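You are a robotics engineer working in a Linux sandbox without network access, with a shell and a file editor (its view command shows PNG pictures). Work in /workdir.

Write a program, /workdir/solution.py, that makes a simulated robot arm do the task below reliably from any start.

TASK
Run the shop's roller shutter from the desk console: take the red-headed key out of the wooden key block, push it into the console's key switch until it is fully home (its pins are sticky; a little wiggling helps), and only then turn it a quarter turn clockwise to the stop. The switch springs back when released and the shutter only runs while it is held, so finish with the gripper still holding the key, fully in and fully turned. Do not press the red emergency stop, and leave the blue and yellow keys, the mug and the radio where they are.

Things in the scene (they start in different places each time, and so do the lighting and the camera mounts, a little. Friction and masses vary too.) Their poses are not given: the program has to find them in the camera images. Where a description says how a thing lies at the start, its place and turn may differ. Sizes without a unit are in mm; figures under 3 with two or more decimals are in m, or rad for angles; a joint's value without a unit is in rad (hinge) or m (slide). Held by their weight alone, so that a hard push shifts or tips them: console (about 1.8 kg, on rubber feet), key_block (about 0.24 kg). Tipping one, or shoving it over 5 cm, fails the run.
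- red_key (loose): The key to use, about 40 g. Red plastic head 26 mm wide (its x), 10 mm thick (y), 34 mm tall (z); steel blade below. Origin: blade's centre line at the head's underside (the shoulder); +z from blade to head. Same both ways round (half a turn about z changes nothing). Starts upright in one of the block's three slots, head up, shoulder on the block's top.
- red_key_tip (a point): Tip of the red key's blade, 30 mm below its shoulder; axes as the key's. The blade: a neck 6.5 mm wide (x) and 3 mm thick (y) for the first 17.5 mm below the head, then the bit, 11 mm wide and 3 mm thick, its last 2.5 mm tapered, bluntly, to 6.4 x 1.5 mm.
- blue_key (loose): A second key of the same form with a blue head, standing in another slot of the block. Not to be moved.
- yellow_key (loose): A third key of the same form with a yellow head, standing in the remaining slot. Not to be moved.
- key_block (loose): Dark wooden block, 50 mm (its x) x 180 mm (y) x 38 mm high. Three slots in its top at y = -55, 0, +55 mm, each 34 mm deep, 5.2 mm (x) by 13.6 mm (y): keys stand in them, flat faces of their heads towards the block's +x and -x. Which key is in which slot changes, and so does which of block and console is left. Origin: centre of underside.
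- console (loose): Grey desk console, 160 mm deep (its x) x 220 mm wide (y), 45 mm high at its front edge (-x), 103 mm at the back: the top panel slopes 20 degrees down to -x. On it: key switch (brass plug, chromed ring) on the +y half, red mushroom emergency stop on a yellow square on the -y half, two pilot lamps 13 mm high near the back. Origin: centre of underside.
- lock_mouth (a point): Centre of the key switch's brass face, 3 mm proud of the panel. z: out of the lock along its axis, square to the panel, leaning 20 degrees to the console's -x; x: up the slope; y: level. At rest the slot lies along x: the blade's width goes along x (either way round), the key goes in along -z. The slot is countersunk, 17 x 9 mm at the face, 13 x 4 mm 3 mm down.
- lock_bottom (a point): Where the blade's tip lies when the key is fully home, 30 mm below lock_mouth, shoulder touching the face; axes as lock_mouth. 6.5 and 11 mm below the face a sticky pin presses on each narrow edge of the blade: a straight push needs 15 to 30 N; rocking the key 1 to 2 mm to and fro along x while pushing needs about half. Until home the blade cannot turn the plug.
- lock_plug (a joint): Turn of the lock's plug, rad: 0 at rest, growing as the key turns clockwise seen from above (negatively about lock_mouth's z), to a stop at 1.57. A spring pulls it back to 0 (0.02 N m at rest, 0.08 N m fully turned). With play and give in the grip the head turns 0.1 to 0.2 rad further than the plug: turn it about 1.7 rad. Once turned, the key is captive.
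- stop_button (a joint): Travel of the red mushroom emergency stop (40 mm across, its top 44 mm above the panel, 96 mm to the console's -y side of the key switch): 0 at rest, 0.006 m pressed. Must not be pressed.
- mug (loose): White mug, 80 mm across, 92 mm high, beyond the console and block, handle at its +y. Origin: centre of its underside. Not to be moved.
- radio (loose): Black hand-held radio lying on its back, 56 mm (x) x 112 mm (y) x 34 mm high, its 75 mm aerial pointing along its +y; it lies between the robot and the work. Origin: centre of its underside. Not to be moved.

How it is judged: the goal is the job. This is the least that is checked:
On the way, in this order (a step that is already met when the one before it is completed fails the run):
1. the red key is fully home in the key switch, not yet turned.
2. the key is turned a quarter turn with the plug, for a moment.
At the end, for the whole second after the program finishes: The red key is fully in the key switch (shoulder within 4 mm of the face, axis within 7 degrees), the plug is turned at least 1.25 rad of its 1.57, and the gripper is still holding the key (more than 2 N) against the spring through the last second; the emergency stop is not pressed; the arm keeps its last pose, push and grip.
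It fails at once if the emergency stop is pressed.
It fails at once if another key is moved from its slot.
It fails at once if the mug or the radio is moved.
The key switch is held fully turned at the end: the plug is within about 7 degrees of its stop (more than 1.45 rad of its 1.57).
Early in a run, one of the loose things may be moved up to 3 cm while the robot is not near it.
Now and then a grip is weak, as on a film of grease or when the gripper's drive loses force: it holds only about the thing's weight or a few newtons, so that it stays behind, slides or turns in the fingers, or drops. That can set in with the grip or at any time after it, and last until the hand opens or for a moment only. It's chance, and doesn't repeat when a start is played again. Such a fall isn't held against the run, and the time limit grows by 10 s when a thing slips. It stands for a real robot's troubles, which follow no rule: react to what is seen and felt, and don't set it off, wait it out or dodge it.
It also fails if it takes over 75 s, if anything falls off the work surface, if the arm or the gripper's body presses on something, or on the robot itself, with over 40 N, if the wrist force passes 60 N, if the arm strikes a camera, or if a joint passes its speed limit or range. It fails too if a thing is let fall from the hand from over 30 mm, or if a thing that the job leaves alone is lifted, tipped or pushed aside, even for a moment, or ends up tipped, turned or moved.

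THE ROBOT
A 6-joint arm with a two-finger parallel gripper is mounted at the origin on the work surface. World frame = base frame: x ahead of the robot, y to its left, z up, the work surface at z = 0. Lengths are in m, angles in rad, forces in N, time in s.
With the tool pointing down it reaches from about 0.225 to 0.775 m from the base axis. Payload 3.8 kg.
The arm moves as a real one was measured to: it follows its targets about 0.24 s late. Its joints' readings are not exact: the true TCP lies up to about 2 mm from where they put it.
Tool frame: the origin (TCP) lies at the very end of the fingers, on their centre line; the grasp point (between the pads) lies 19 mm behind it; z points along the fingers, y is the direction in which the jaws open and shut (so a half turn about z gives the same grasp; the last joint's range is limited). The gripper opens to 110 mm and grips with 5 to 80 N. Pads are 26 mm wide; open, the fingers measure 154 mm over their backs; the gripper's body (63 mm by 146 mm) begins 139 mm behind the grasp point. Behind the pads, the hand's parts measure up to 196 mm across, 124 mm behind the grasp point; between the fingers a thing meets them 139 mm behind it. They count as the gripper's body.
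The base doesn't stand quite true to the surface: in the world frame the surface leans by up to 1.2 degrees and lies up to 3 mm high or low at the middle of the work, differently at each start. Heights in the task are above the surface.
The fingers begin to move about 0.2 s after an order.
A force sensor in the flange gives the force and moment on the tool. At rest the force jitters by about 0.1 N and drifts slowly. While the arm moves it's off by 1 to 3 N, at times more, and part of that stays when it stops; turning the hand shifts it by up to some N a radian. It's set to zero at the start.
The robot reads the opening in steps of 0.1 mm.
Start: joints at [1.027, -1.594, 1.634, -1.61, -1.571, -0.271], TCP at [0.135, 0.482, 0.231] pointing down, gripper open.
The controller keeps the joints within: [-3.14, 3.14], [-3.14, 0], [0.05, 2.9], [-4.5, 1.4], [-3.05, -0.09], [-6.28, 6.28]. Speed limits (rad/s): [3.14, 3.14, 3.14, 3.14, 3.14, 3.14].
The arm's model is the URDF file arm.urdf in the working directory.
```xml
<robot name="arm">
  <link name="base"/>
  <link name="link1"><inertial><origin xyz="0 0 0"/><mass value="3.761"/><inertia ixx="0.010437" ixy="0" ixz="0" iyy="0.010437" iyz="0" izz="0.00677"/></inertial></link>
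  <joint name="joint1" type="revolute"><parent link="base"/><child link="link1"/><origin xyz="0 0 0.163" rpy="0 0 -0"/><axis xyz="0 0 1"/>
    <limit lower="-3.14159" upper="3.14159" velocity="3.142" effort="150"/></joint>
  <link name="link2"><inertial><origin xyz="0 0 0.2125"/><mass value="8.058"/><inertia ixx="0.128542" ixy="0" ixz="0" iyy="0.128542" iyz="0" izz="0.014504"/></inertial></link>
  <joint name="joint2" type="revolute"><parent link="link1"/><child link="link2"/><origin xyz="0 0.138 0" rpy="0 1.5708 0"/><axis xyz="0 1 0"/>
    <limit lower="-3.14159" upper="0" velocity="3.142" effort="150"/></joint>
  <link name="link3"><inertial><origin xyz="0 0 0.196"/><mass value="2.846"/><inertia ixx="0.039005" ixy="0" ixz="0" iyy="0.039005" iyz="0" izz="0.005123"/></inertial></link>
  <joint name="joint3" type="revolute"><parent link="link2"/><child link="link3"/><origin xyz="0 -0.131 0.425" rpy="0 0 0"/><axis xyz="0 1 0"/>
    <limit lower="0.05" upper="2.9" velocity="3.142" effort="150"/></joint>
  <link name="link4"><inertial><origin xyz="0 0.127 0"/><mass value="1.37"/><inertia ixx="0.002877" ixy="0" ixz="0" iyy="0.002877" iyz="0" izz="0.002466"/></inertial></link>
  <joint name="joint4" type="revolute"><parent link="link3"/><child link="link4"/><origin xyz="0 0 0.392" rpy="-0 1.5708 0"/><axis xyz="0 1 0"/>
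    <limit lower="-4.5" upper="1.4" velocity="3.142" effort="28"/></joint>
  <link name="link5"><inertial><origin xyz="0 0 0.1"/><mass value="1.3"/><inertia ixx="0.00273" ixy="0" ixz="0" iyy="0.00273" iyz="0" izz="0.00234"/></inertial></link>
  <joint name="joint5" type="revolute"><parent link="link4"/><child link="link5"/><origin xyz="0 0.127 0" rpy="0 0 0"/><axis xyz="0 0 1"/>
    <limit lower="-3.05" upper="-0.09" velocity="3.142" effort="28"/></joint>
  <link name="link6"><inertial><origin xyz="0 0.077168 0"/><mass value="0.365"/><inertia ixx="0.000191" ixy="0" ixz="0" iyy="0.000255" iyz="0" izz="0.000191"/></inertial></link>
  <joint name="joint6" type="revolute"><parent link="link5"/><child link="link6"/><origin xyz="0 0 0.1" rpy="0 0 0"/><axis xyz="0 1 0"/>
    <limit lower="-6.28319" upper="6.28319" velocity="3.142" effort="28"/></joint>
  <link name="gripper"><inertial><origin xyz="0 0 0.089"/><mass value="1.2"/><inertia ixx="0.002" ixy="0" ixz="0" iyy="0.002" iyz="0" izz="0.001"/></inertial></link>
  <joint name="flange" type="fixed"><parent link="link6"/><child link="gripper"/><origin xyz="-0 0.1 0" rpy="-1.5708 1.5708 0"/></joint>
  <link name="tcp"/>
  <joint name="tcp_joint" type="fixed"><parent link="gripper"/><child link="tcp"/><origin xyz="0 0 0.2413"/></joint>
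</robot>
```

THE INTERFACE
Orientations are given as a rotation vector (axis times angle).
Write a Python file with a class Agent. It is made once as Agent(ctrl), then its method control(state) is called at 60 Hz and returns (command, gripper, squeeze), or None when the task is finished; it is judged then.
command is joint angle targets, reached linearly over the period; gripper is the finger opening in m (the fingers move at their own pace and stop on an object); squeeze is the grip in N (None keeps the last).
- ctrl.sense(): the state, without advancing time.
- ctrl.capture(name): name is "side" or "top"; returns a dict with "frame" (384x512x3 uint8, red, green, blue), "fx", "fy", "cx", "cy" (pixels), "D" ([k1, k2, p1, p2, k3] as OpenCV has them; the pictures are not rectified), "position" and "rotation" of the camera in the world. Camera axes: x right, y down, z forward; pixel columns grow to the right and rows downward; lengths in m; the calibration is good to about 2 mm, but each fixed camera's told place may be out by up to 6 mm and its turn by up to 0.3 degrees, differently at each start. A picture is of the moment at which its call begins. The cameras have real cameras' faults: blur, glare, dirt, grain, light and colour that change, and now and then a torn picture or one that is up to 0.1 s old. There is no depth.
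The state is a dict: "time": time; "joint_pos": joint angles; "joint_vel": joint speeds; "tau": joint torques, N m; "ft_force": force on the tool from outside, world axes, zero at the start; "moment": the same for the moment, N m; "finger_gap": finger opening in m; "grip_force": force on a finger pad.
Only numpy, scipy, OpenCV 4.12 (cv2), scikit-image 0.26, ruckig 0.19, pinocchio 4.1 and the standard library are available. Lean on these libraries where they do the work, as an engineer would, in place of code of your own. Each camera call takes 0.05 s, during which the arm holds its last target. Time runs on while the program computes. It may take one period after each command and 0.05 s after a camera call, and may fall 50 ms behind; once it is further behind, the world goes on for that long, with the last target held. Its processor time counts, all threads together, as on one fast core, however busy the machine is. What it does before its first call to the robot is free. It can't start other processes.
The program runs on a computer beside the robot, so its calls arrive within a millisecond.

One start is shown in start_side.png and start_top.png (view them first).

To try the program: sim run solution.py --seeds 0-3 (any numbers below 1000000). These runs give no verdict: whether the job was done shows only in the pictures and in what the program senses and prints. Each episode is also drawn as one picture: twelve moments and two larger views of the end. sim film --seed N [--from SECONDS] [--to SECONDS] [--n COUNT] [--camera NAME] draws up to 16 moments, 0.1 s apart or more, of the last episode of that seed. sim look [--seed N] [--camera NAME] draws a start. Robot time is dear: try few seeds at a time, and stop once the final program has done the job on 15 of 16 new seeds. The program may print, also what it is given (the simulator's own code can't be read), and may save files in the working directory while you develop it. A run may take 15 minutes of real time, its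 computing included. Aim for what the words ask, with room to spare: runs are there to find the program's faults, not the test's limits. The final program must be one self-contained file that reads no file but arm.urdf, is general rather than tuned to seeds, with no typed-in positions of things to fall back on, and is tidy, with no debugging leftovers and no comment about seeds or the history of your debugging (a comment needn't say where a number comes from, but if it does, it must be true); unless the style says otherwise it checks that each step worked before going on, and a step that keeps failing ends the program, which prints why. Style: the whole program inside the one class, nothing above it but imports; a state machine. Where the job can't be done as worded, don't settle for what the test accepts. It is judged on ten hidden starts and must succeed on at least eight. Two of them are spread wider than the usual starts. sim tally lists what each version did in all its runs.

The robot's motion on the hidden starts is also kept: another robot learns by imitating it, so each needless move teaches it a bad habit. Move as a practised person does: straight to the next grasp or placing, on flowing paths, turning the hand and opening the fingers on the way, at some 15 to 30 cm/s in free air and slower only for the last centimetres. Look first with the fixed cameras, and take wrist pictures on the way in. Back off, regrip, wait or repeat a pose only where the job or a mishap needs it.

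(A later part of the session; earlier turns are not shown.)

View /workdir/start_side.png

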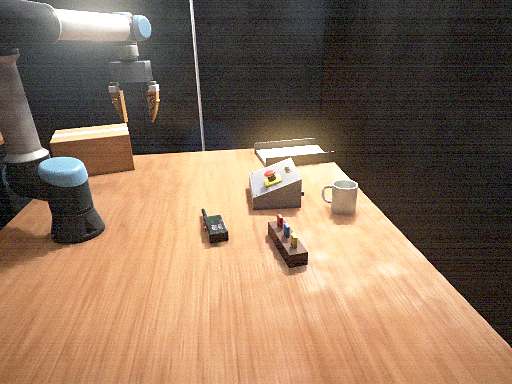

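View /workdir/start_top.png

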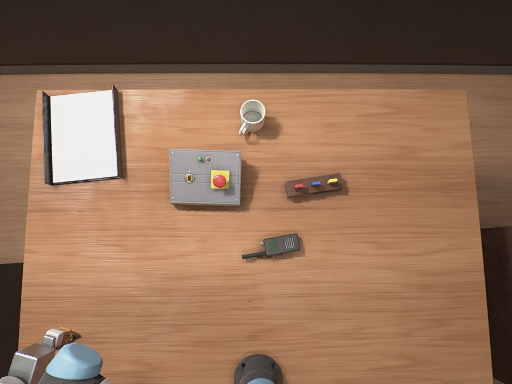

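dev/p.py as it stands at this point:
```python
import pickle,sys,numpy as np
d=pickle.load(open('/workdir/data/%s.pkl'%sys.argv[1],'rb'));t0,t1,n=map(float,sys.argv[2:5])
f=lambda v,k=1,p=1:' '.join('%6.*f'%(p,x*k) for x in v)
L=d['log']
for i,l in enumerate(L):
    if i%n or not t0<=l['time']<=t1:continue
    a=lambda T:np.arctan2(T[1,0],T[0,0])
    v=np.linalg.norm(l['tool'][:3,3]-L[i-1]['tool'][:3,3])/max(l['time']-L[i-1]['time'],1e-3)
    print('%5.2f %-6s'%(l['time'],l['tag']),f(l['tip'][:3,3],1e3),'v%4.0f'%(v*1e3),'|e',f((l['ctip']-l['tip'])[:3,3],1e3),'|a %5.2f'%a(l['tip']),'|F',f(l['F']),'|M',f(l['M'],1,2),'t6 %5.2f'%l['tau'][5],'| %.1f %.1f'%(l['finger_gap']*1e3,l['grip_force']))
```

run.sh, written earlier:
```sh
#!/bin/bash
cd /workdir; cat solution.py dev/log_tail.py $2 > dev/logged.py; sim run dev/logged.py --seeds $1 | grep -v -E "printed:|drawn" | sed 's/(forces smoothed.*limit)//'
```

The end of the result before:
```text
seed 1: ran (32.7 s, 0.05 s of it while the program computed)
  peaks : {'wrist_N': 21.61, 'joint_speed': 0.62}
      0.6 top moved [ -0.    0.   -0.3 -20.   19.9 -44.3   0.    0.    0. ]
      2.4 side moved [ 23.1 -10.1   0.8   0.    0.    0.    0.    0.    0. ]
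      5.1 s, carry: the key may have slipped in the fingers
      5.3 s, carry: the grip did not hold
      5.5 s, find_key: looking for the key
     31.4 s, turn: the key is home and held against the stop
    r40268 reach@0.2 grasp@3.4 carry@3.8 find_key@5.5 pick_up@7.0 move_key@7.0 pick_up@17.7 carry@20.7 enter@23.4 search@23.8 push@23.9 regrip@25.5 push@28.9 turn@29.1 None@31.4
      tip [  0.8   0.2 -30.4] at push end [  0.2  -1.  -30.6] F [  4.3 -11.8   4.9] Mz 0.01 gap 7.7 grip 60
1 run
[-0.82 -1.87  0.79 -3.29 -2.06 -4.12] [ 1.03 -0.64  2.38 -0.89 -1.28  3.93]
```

```bash
cd /workdir; dev/run.sh 500-501; cat > dev/plot.py <<'E'
import pickle,glob,os,cv2,numpy as np
rows=[]
for f in sorted(glob.glob('/workdir/data/r*.pkl'),key=os.path.getmtime)[-2:]:
    L=pickle.load(open(f,'rb'))['log'];t=np.array([l['time'] for l in L]);p=np.array([l['tool'][:3,3] for l in L]);qv=np.array([l['joint_vel'] for l in L])
    v=np.r_[0,np.linalg.norm(np.diff(p,axis=0),axis=1)/np.maximum(np.diff(t),1e-3)]
    im=np.full((400,1700,3),255,np.uint8)
    for y in(0,.1,.2,.3): cv2.line(im,(0,int(380-y*1100)),(1250,int(380-y*1100)),(220,220,220))
    for y,c in((v,(200,0,0)),(p[:,2],(0,150,0)),(np.abs(qv[:,5])/10,(0,0,220)),(np.array([l['finger_gap'] for l in L]),(0,0,0))):
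        cv2.polylines(im,[np.c_[t*95,380-y*1100].astype(np.int32)],False,c,1,cv2.LINE_AA)
    cv2.polylines(im,[np.c_[1500-p[:,1]*450,380-p[:,2]*900].astype(np.int32)],False,(0,0,0),1,cv2.LINE_AA)
    rows.append(im)
cv2.imwrite('/tmp/a.png',np.vstack(rows))
E
python dev/plot.py
```

View /tmp/a.png

```text
seed 500: ran (11.94 s, 0.06 s of it while the program computed)
  peaks : {'wrist_N': 28.87, 'joint_speed': 0.48}
      3.0 top moved [15.4 12.7 -0.1  0.   0.   0.   0.   0.   0. ]
     10.6 s, turn: the key is home and held against the stop
    r38245 reach@0.2 grasp@3.0 carry@3.3 enter@6.2 push@6.9 turn@8.4 None@10.6
      tip [ -0.9   0.1 -29.5] at push end [  0.    0.  -29.7] F [-6.1  8.9  6.9] Mz 0.23 gap 7.6 grip 60
seed 501: ran (12.01 s, 0.06 s of it while the program computed)
  peaks : {'wrist_N': 18.6, 'joint_speed': 0.44}
      3.4 side moved [ -8.  -24.3   9.7   0.    0.    0.    0.    0.    0. ]
      4.1 top moved [  0.3  -2.6 -10.2   0.    0.    0.    0.    0.    0. ]
     10.7 s, turn: the key is home and held against the stop
    r38762 reach@0.2 grasp@3.4 carry@3.7 enter@6.2 push@6.9 turn@8.4 None@10.7
      tip [  0.2   0.4 -30.2] at push end [  0.2   1.8 -30.5] F [-5.1 -1.4  6.3] Mz 0.36 gap 7.7 grip 60
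2 run
```

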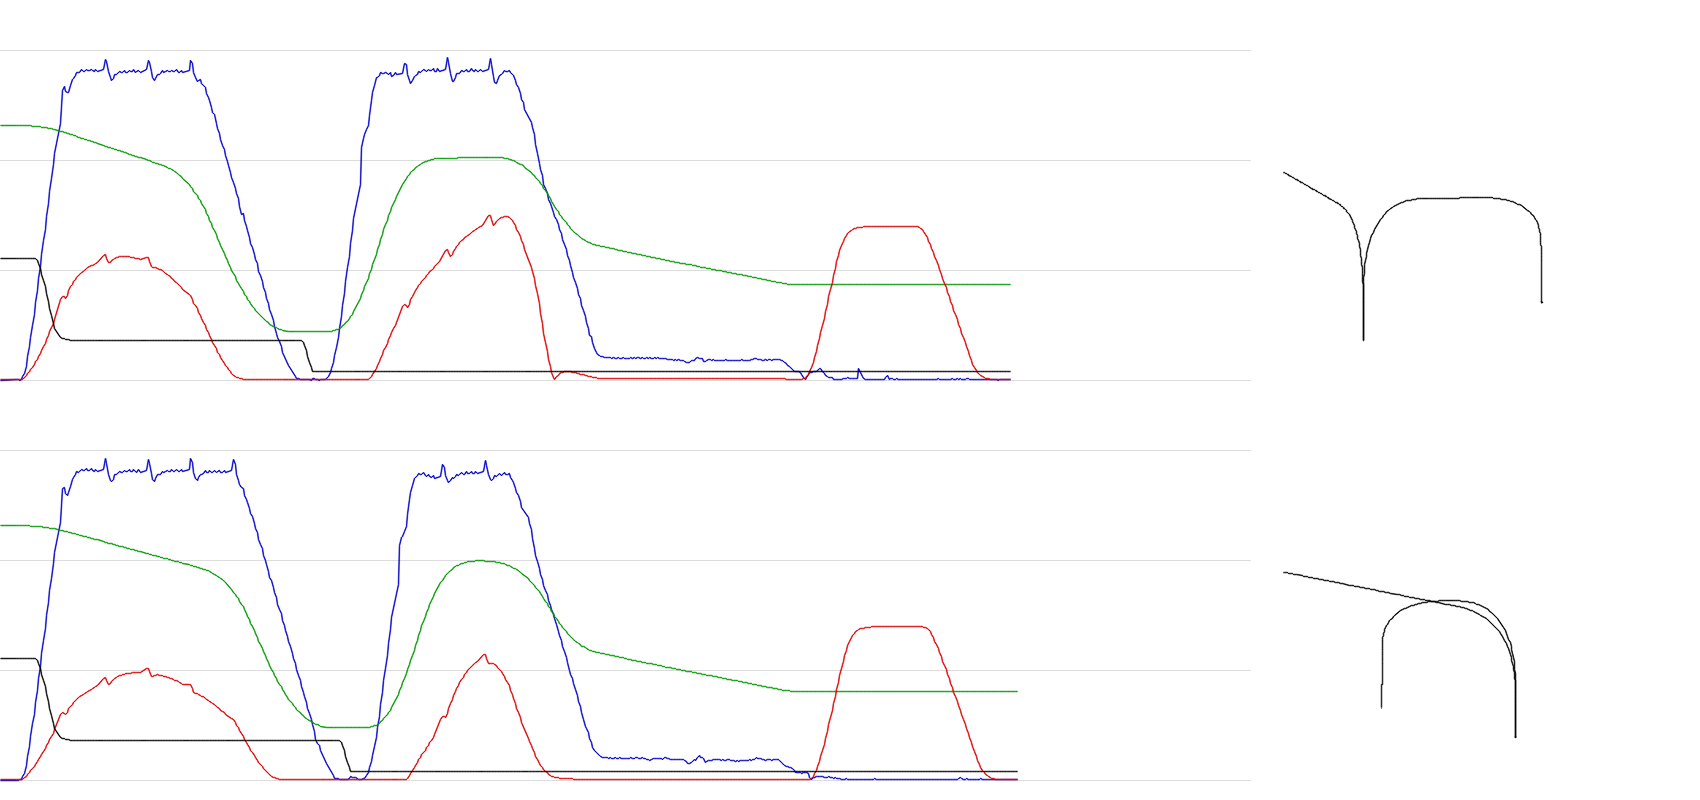

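```bash
cd /workdir; python dev/p.py r38245 8.1 9.6 5; sim run solution.py --seeds 1000-1007 | grep -v -E "printed:" | sed 's/(forces smoothed.*limit)//'
```

```text
 8.12 push      0.1   -0.0  -26.3 v  18 |e   -0.0   -0.0   -2.3 |a  0.00 |F    0.3   -0.2    0.5 |M   0.00  -0.11  -0.00 t6  0.01 | 7.6 60.0
 8.21 push     -0.0    0.0  -27.8 v  18 |e    0.1   -0.0   -1.9 |a -0.00 |F   -0.5   -0.1    0.4 |M   0.01   0.01   0.01 t6  0.00 | 7.6 60.0
 8.29 push     -0.0    0.0  -29.2 v  13 |e    0.1   -0.0   -1.4 |a -0.00 |F   -0.6    0.2    0.4 |M   0.00   0.01   0.00 t6 -0.01 | 7.6 60.0
 8.38 turn      0.1   -0.1  -29.9 v   8 |e   -0.3    0.1   -1.2 |a  0.00 |F   -4.2    2.1   17.1 |M   0.86   1.45   0.00 t6 -0.01 | 7.6 60.0
 8.46 turn      0.5   -0.3  -30.1 v   2 |e   -1.1    0.5   -0.2 |a  0.00 |F   -7.7    4.1   30.9 |M   1.58   2.70   0.01 t6  0.05 | 7.6 60.0
 8.54 turn      0.3   -0.2  -29.9 v   7 |e   -1.2    0.6    0.3 |a -0.00 |F   -3.7    1.8   19.6 |M   0.72   1.19   0.03 t6  0.51 | 7.6 60.0
 8.62 turn     -0.2    0.0  -29.5 v  11 |e   -0.8    0.4   -0.0 |a -0.02 |F    0.1   -0.4    3.6 |M  -0.16  -0.22   0.01 t6  0.75 | 7.6 60.0
 8.71 turn     -0.7    0.1  -29.4 v   3 |e   -0.3    0.3   -0.3 |a -0.07 |F   -0.4   -1.6    1.2 |M  -0.67  -0.14   0.03 t6  0.82 | 7.6 60.0
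 8.79 turn     -0.8    0.0  -29.5 v   0 |e   -0.2    0.4   -0.2 |a -0.14 |F   -0.7   -1.8    3.4 |M  -0.82  -0.06   0.08 t6  0.81 | 7.6 60.0
 8.88 turn     -0.8   -0.0  -29.5 v   1 |e   -0.2    0.5   -0.2 |a -0.24 |F   -1.3   -1.6    2.7 |M  -0.96   0.03   0.10 t6  0.47 | 7.6 60.0
 8.96 turn     -0.8   -0.2  -29.5 v   2 |e   -0.2    0.6   -0.2 |a -0.35 |F   -2.6   -3.5    3.2 |M  -1.32   0.12   0.14 t6  0.19 | 7.6 60.0
 9.04 turn     -0.7   -0.1  -29.4 v  10 |e   -0.3    0.6   -0.2 |a -0.46 |F   -2.2   -3.2    2.3 |M  -0.91  -0.60   0.10 t6  0.05 | 7.6 60.0
 9.12 turn     -0.6   -0.1  -29.4 v   1 |e   -0.4    0.6   -0.3 |a -0.58 |F   -1.2   -1.6    1.6 |M  -1.22  -0.74   0.14 t6  0.04 | 7.6 60.0
 9.21 turn     -0.6   -0.1  -29.4 v   1 |e   -0.4    0.6   -0.3 |a -0.70 |F   -0.8   -0.8    1.2 |M  -1.25  -0.68   0.15 t6  0.05 | 7.6 60.0
 9.29 turn     -0.6   -0.2  -29.4 v   1 |e   -0.4    0.6   -0.3 |a -0.81 |F   -2.5   -0.5    0.4 |M  -1.39  -0.68   0.17 t6  0.05 | 7.6 60.0
 9.38 turn     -0.6   -0.1  -29.4 v   1 |e   -0.4    0.5   -0.3 |a -0.93 |F   -3.0    0.8    1.2 |M  -1.10  -0.48   0.16 t6  0.03 | 7.6 60.0
 9.46 turn     -0.7   -0.1  -29.4 v   1 |e   -0.3    0.5   -0.2 |a -1.05 |F   -5.7    2.4    2.7 |M  -1.00  -0.24   0.14 t6  0.04 | 7.6 60.0
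 9.54 turn     -0.7   -0.1  -29.4 v   0 |e   -0.2    0.5   -0.2 |a -1.17 |F   -4.6    3.5    3.9 |M  -0.98  -0.12   0.16 t6  0.04 | 7.6 60.0
seed 1000: ran (11.77 s, 0.06 s of it while the program computed)
  peaks : {'wrist_N': 24.46, 'joint_speed': 0.48}
     10.5 s, turn: the key is home and held against the stop
seed 1001: ran (14.02 s, 0.05 s of it while the program computed)
  peaks : {'wrist_N': 19.48, 'joint_speed': 0.44}
     12.7 s, turn: the key is home and held against the stop
seed 1002: ran (11.17 s, 0.06 s of it while the program computed)
  peaks : {'wrist_N': 26.0, 'joint_speed': 0.44}
      9.9 s, turn: the key is home and held against the stop
seed 1003: ran (11.99 s, 0.06 s of it while the program computed)
  peaks : {'wrist_N': 23.57, 'joint_speed': 0.62}
     10.7 s, turn: the key is home and held against the stop
seed 1004: ran (12.77 s, 0.05 s of it while the program computed)
  peaks : {'wrist_N': 21.0, 'joint_speed': 0.54}
     11.5 s, turn: the key is home and held against the stop
seed 1005: ran (14.08 s, 0.05 s of it while the program computed)
  peaks : {'wrist_N': 17.2, 'joint_speed': 0.44}
     12.8 s, turn: the key is home and held against the stop
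seed 1006: ran (11.45 s, 0.05 s of it while the program computed)
  peaks : {'wrist_N': 25.96, 'joint_speed': 0.44}
     10.2 s, turn: the key is home and held against the stop
seed 1007: ran (11.77 s, 0.05 s of it while the program computed)
  peaks : {'wrist_N': 20.46, 'joint_speed': 0.6}
     10.5 s, turn: the key is home and held against the stop
seed 1000 drawn, picture: /workdir/pics/film_70_1000.png
seed 1001 drawn, picture: /workdir/pics/film_70_1001.png
seed 1002 drawn, picture: /workdir/pics/film_70_1002.png
seed 1003 drawn, picture: /workdir/pics/film_70_1003.png
seed 1004 drawn, picture: /workdir/pics/film_70_1004.png
seed 1005 drawn, picture: /workdir/pics/film_70_1005.png
seed 1006 drawn, picture: /workdir/pics/film_70_1006.png
seed 1007 drawn, picture: /workdir/pics/film_70_1007.png
8 run
```

```bash
cd /workdir; sim run solution.py --seeds 1008-1015 | grep -v -E "printed:|drawn" | sed 's/(forces smoothed.*limit)//'; python - <<'E'
import cv2,glob,numpy as np
ims=[]
for s in range(1000,1016):
    im=cv2.imread(glob.glob(f'pics/film_*_{s}.png')[0])
    first=cv2.resize(im[:225,:300],(600,450),interpolation=cv2.INTER_CUBIC)
    t=np.hstack([first[120:350,210:490],im[675+120:675+350,600+210:600+490],im[675+110:675+340,130:500]]);cv2.putText(t,str(s),(4,18),0,.6,(0,255,255),2);ims.append(t)
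cv2.imwrite('/tmp/a.png',np.vstack([np.hstack(ims[i:i+2]) for i in range(0,8,2)]));cv2.imwrite('/tmp/b.png',np.vstack([np.hstack(ims[i:i+2]) for i in range(8,16,2)]))
E
```

View /tmp/a.png

View /tmp/b.png

```text
seed 1008: ran (11.51 s, 0.06 s of it while the program computed)
  peaks : {'wrist_N': 23.52, 'joint_speed': 0.44}
     10.2 s, turn: the key is home and held against the stop
seed 1009: ran (12.91 s, 0.06 s of it while the program computed)
  peaks : {'wrist_N': 17.9, 'joint_speed': 0.44}
     11.6 s, turn: the key is home and held against the stop
seed 1010: ran (12.57 s, 0.06 s of it while the program computed)
  peaks : {'wrist_N': 30.32, 'joint_speed': 0.44}
      4.1 s, carry: the key may have slipped in the fingers
     11.3 s, turn: the key is home and held against the stop
seed 1011: ran (11.67 s, 0.06 s of it while the program computed)
  peaks : {'wrist_N': 19.72, 'joint_speed': 0.5}
     10.4 s, turn: the key is home and held against the stop
seed 1012: ran (12.2 s, 0.05 s of it while the program computed)
  peaks : {'wrist_N': 19.8, 'joint_speed': 0.63}
     10.9 s, turn: the key is home and held against the stop
seed 1013: ran (13.18 s, 0.05 s of it while the program computed)
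  peaks : {'wrist_N': 23.44, 'joint_speed': 0.57}
     11.9 s, turn: the key is home and held against the stop
seed 1014: ran (11.91 s, 0.06 s of it while the program computed)
  peaks : {'wrist_N': 22.19, 'joint_speed': 0.61}
     10.6 s, turn: the key is home and held against the stop
seed 1015: ran (11.49 s, 0.06 s of it while the program computed)
  peaks : {'wrist_N': 24.67, 'joint_speed': 0.44}
     10.2 s, turn: the key is home and held against the stop
8 run
```

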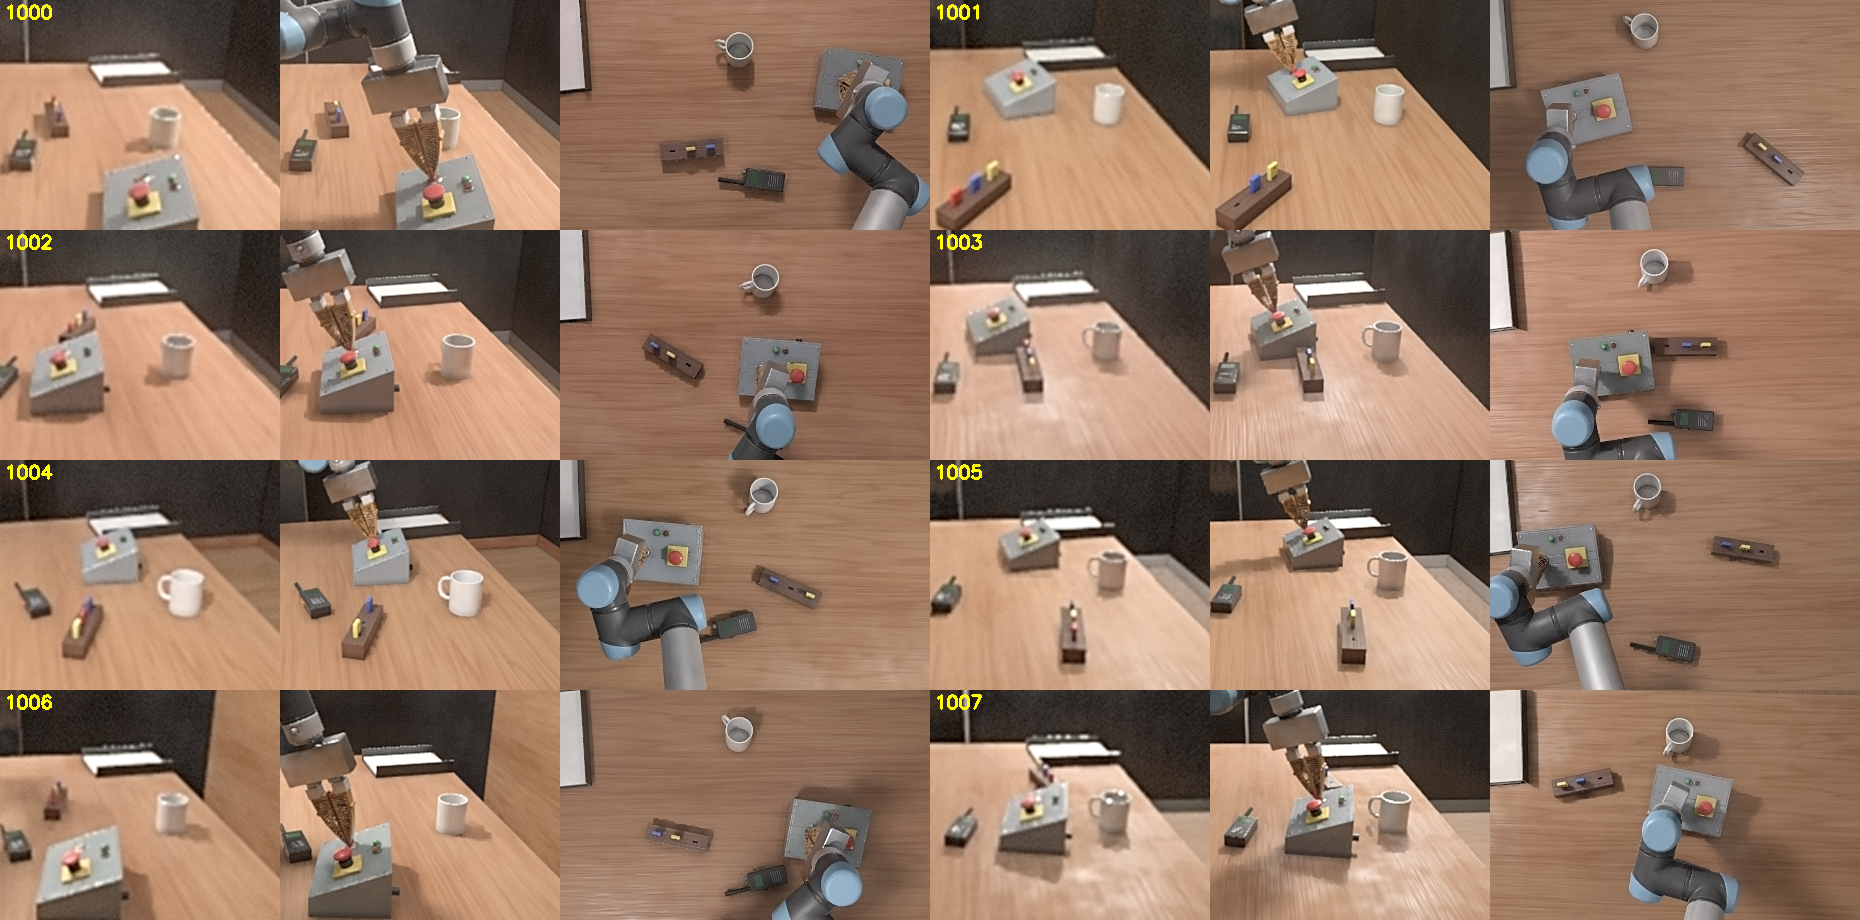

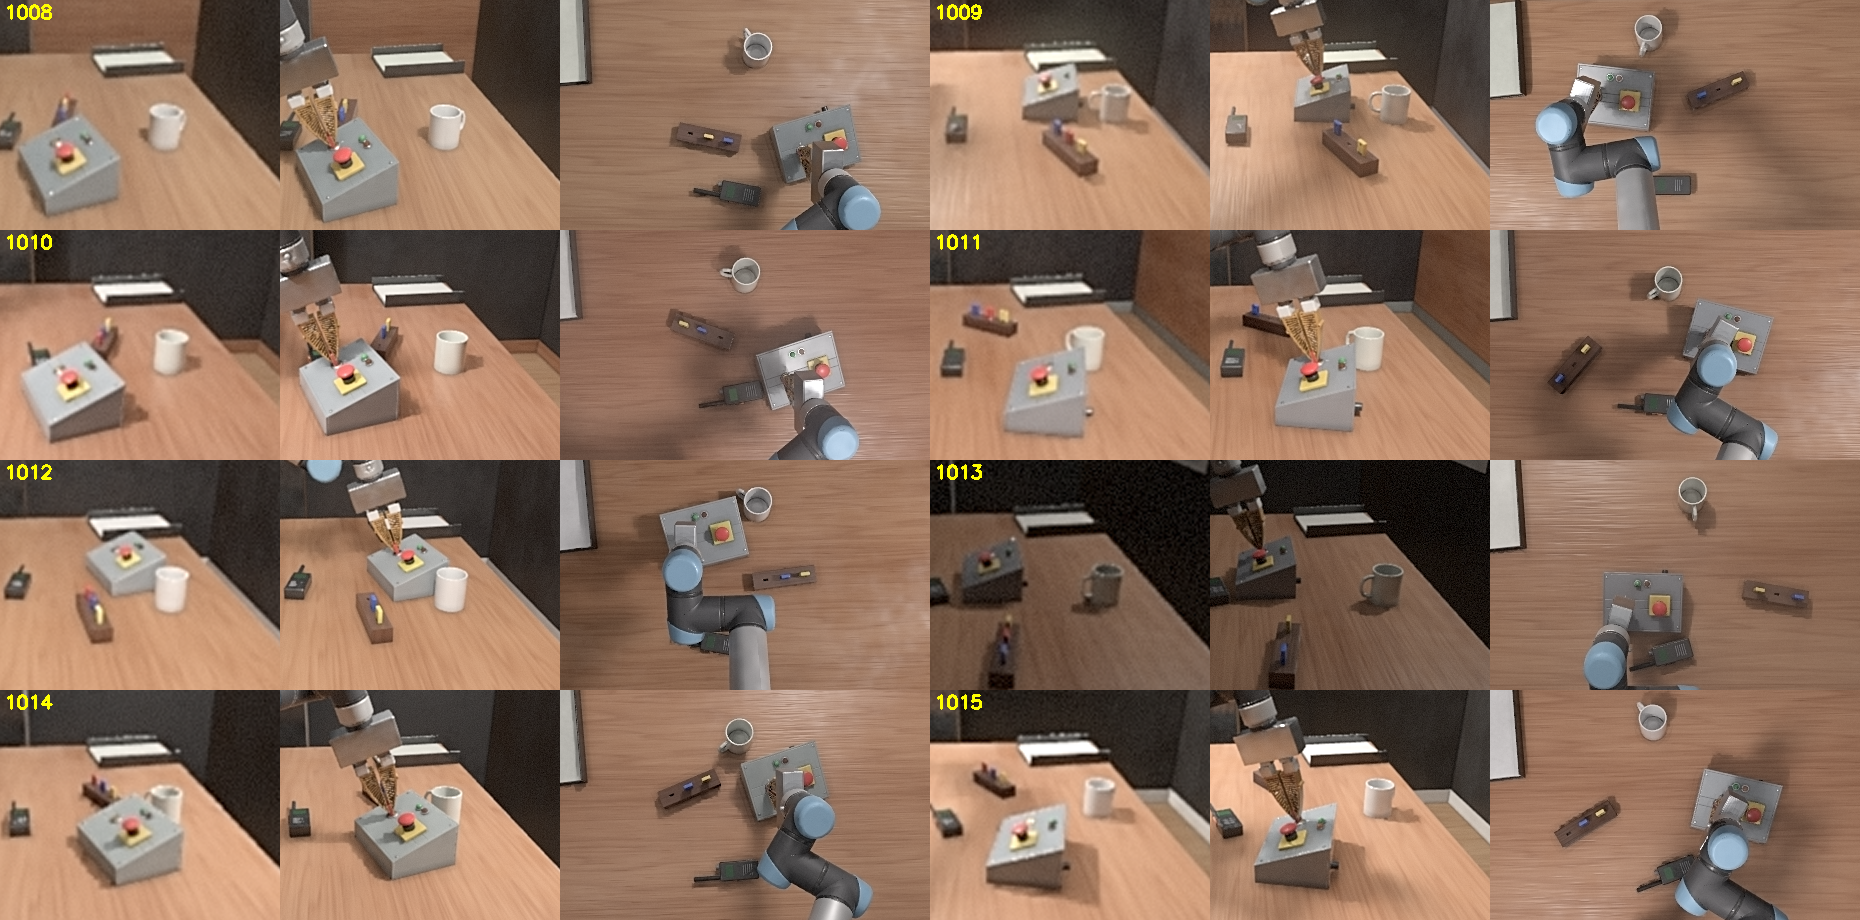

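```bash
cd /workdir; sim tally solution.py; grep -n -i -E "seed|debug|pickle|open\(|todo" solution.py; grep -n -E "^[a-zA-Z]" solution.py; awk 'length>120' solution.py | wc -l; python - <<'E'
import re,ast
s=open('/workdir/solution.py').read()
names=[n.name for n in ast.walk(ast.parse(s)) if isinstance(n,ast.FunctionDef)]+re.findall(r'\b[A-Z][A-Z_]{2,}\b',s)
print('unused:',{n for n in names if len(re.findall(r'\b'+n+r'\b',s))<2})
E
```

```text
versions 1-1: 2 runs
version 2, dev/grab.py: 12 runs, on seeds 2-13; peak wrist force 0 N, highest fall 0 mm, largest shift of a thing to be left alone 0 mm
version 3, dev/exp.py: 2 runs, on seeds 0-1; peak wrist force 43 N, highest fall 0 mm, largest shift of a thing to be left alone 1 mm
version 4, dev/logged.py: 14 runs, on seeds 0-13; peak wrist force 41 N, highest fall 0 mm, largest shift of a thing to be left alone 2 mm
version 5, dev/logged.py: 4 runs, on seeds 2-5; peak wrist force 32 N, highest fall 21 mm, largest shift of a thing to be left alone 0 mm
version 6, dev/logged.py: 4 runs, on seeds 2-5; peak wrist force 4 N, highest fall 144 mm, largest shift of a thing to be left alone 0 mm
version 7, dev/logged.py: 4 runs, on seeds 3-6; peak wrist force 30 N, highest fall 134 mm, largest shift of a thing to be left alone 0 mm
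version 8, dev/logged.py: 6 runs, on seeds 0-4,6; peak wrist force 31 N, highest fall 135 mm, largest shift of a thing to be left alone 2 mm
version 9, dev/logged.py: 7 runs, on seeds 7-13; peak wrist force 35 N, highest fall 137 mm, largest shift of a thing to be left alone 1 mm
version 10, dev/logged.py: 4 runs, on seeds 0-1,3-4; peak wrist force 36 N, highest fall 123 mm, largest shift of a thing to be left alone 1 mm
version 11, dev/logged.py: 1 runs, on seeds 1; peak wrist force 22 N, highest fall 112 mm, largest shift of a thing to be left alone 1 mm
version 12, dev/logged.py: 2 runs, on seeds 500-501; peak wrist force 29 N, highest fall 0 mm, largest shift of a thing to be left alone 1 mm
version 13, solution.py as it stands: 16 runs, on seeds 1000-1015; peak wrist force 30 N, highest fall 0 mm, largest shift of a thing to be left alone 1 mm
1:import itertools
2:from collections import Counter, deque
4:import cv2
5:import numpy as np
6:import pinocchio as pin
7:from ruckig import InputParameter, Ruckig, Trajectory
10:class Agent:
0
unused: {'INTER_CUBIC', 'LOCAL_WORLD_ALIGNED', 'INTER_LINEAR', '__init__'}
```

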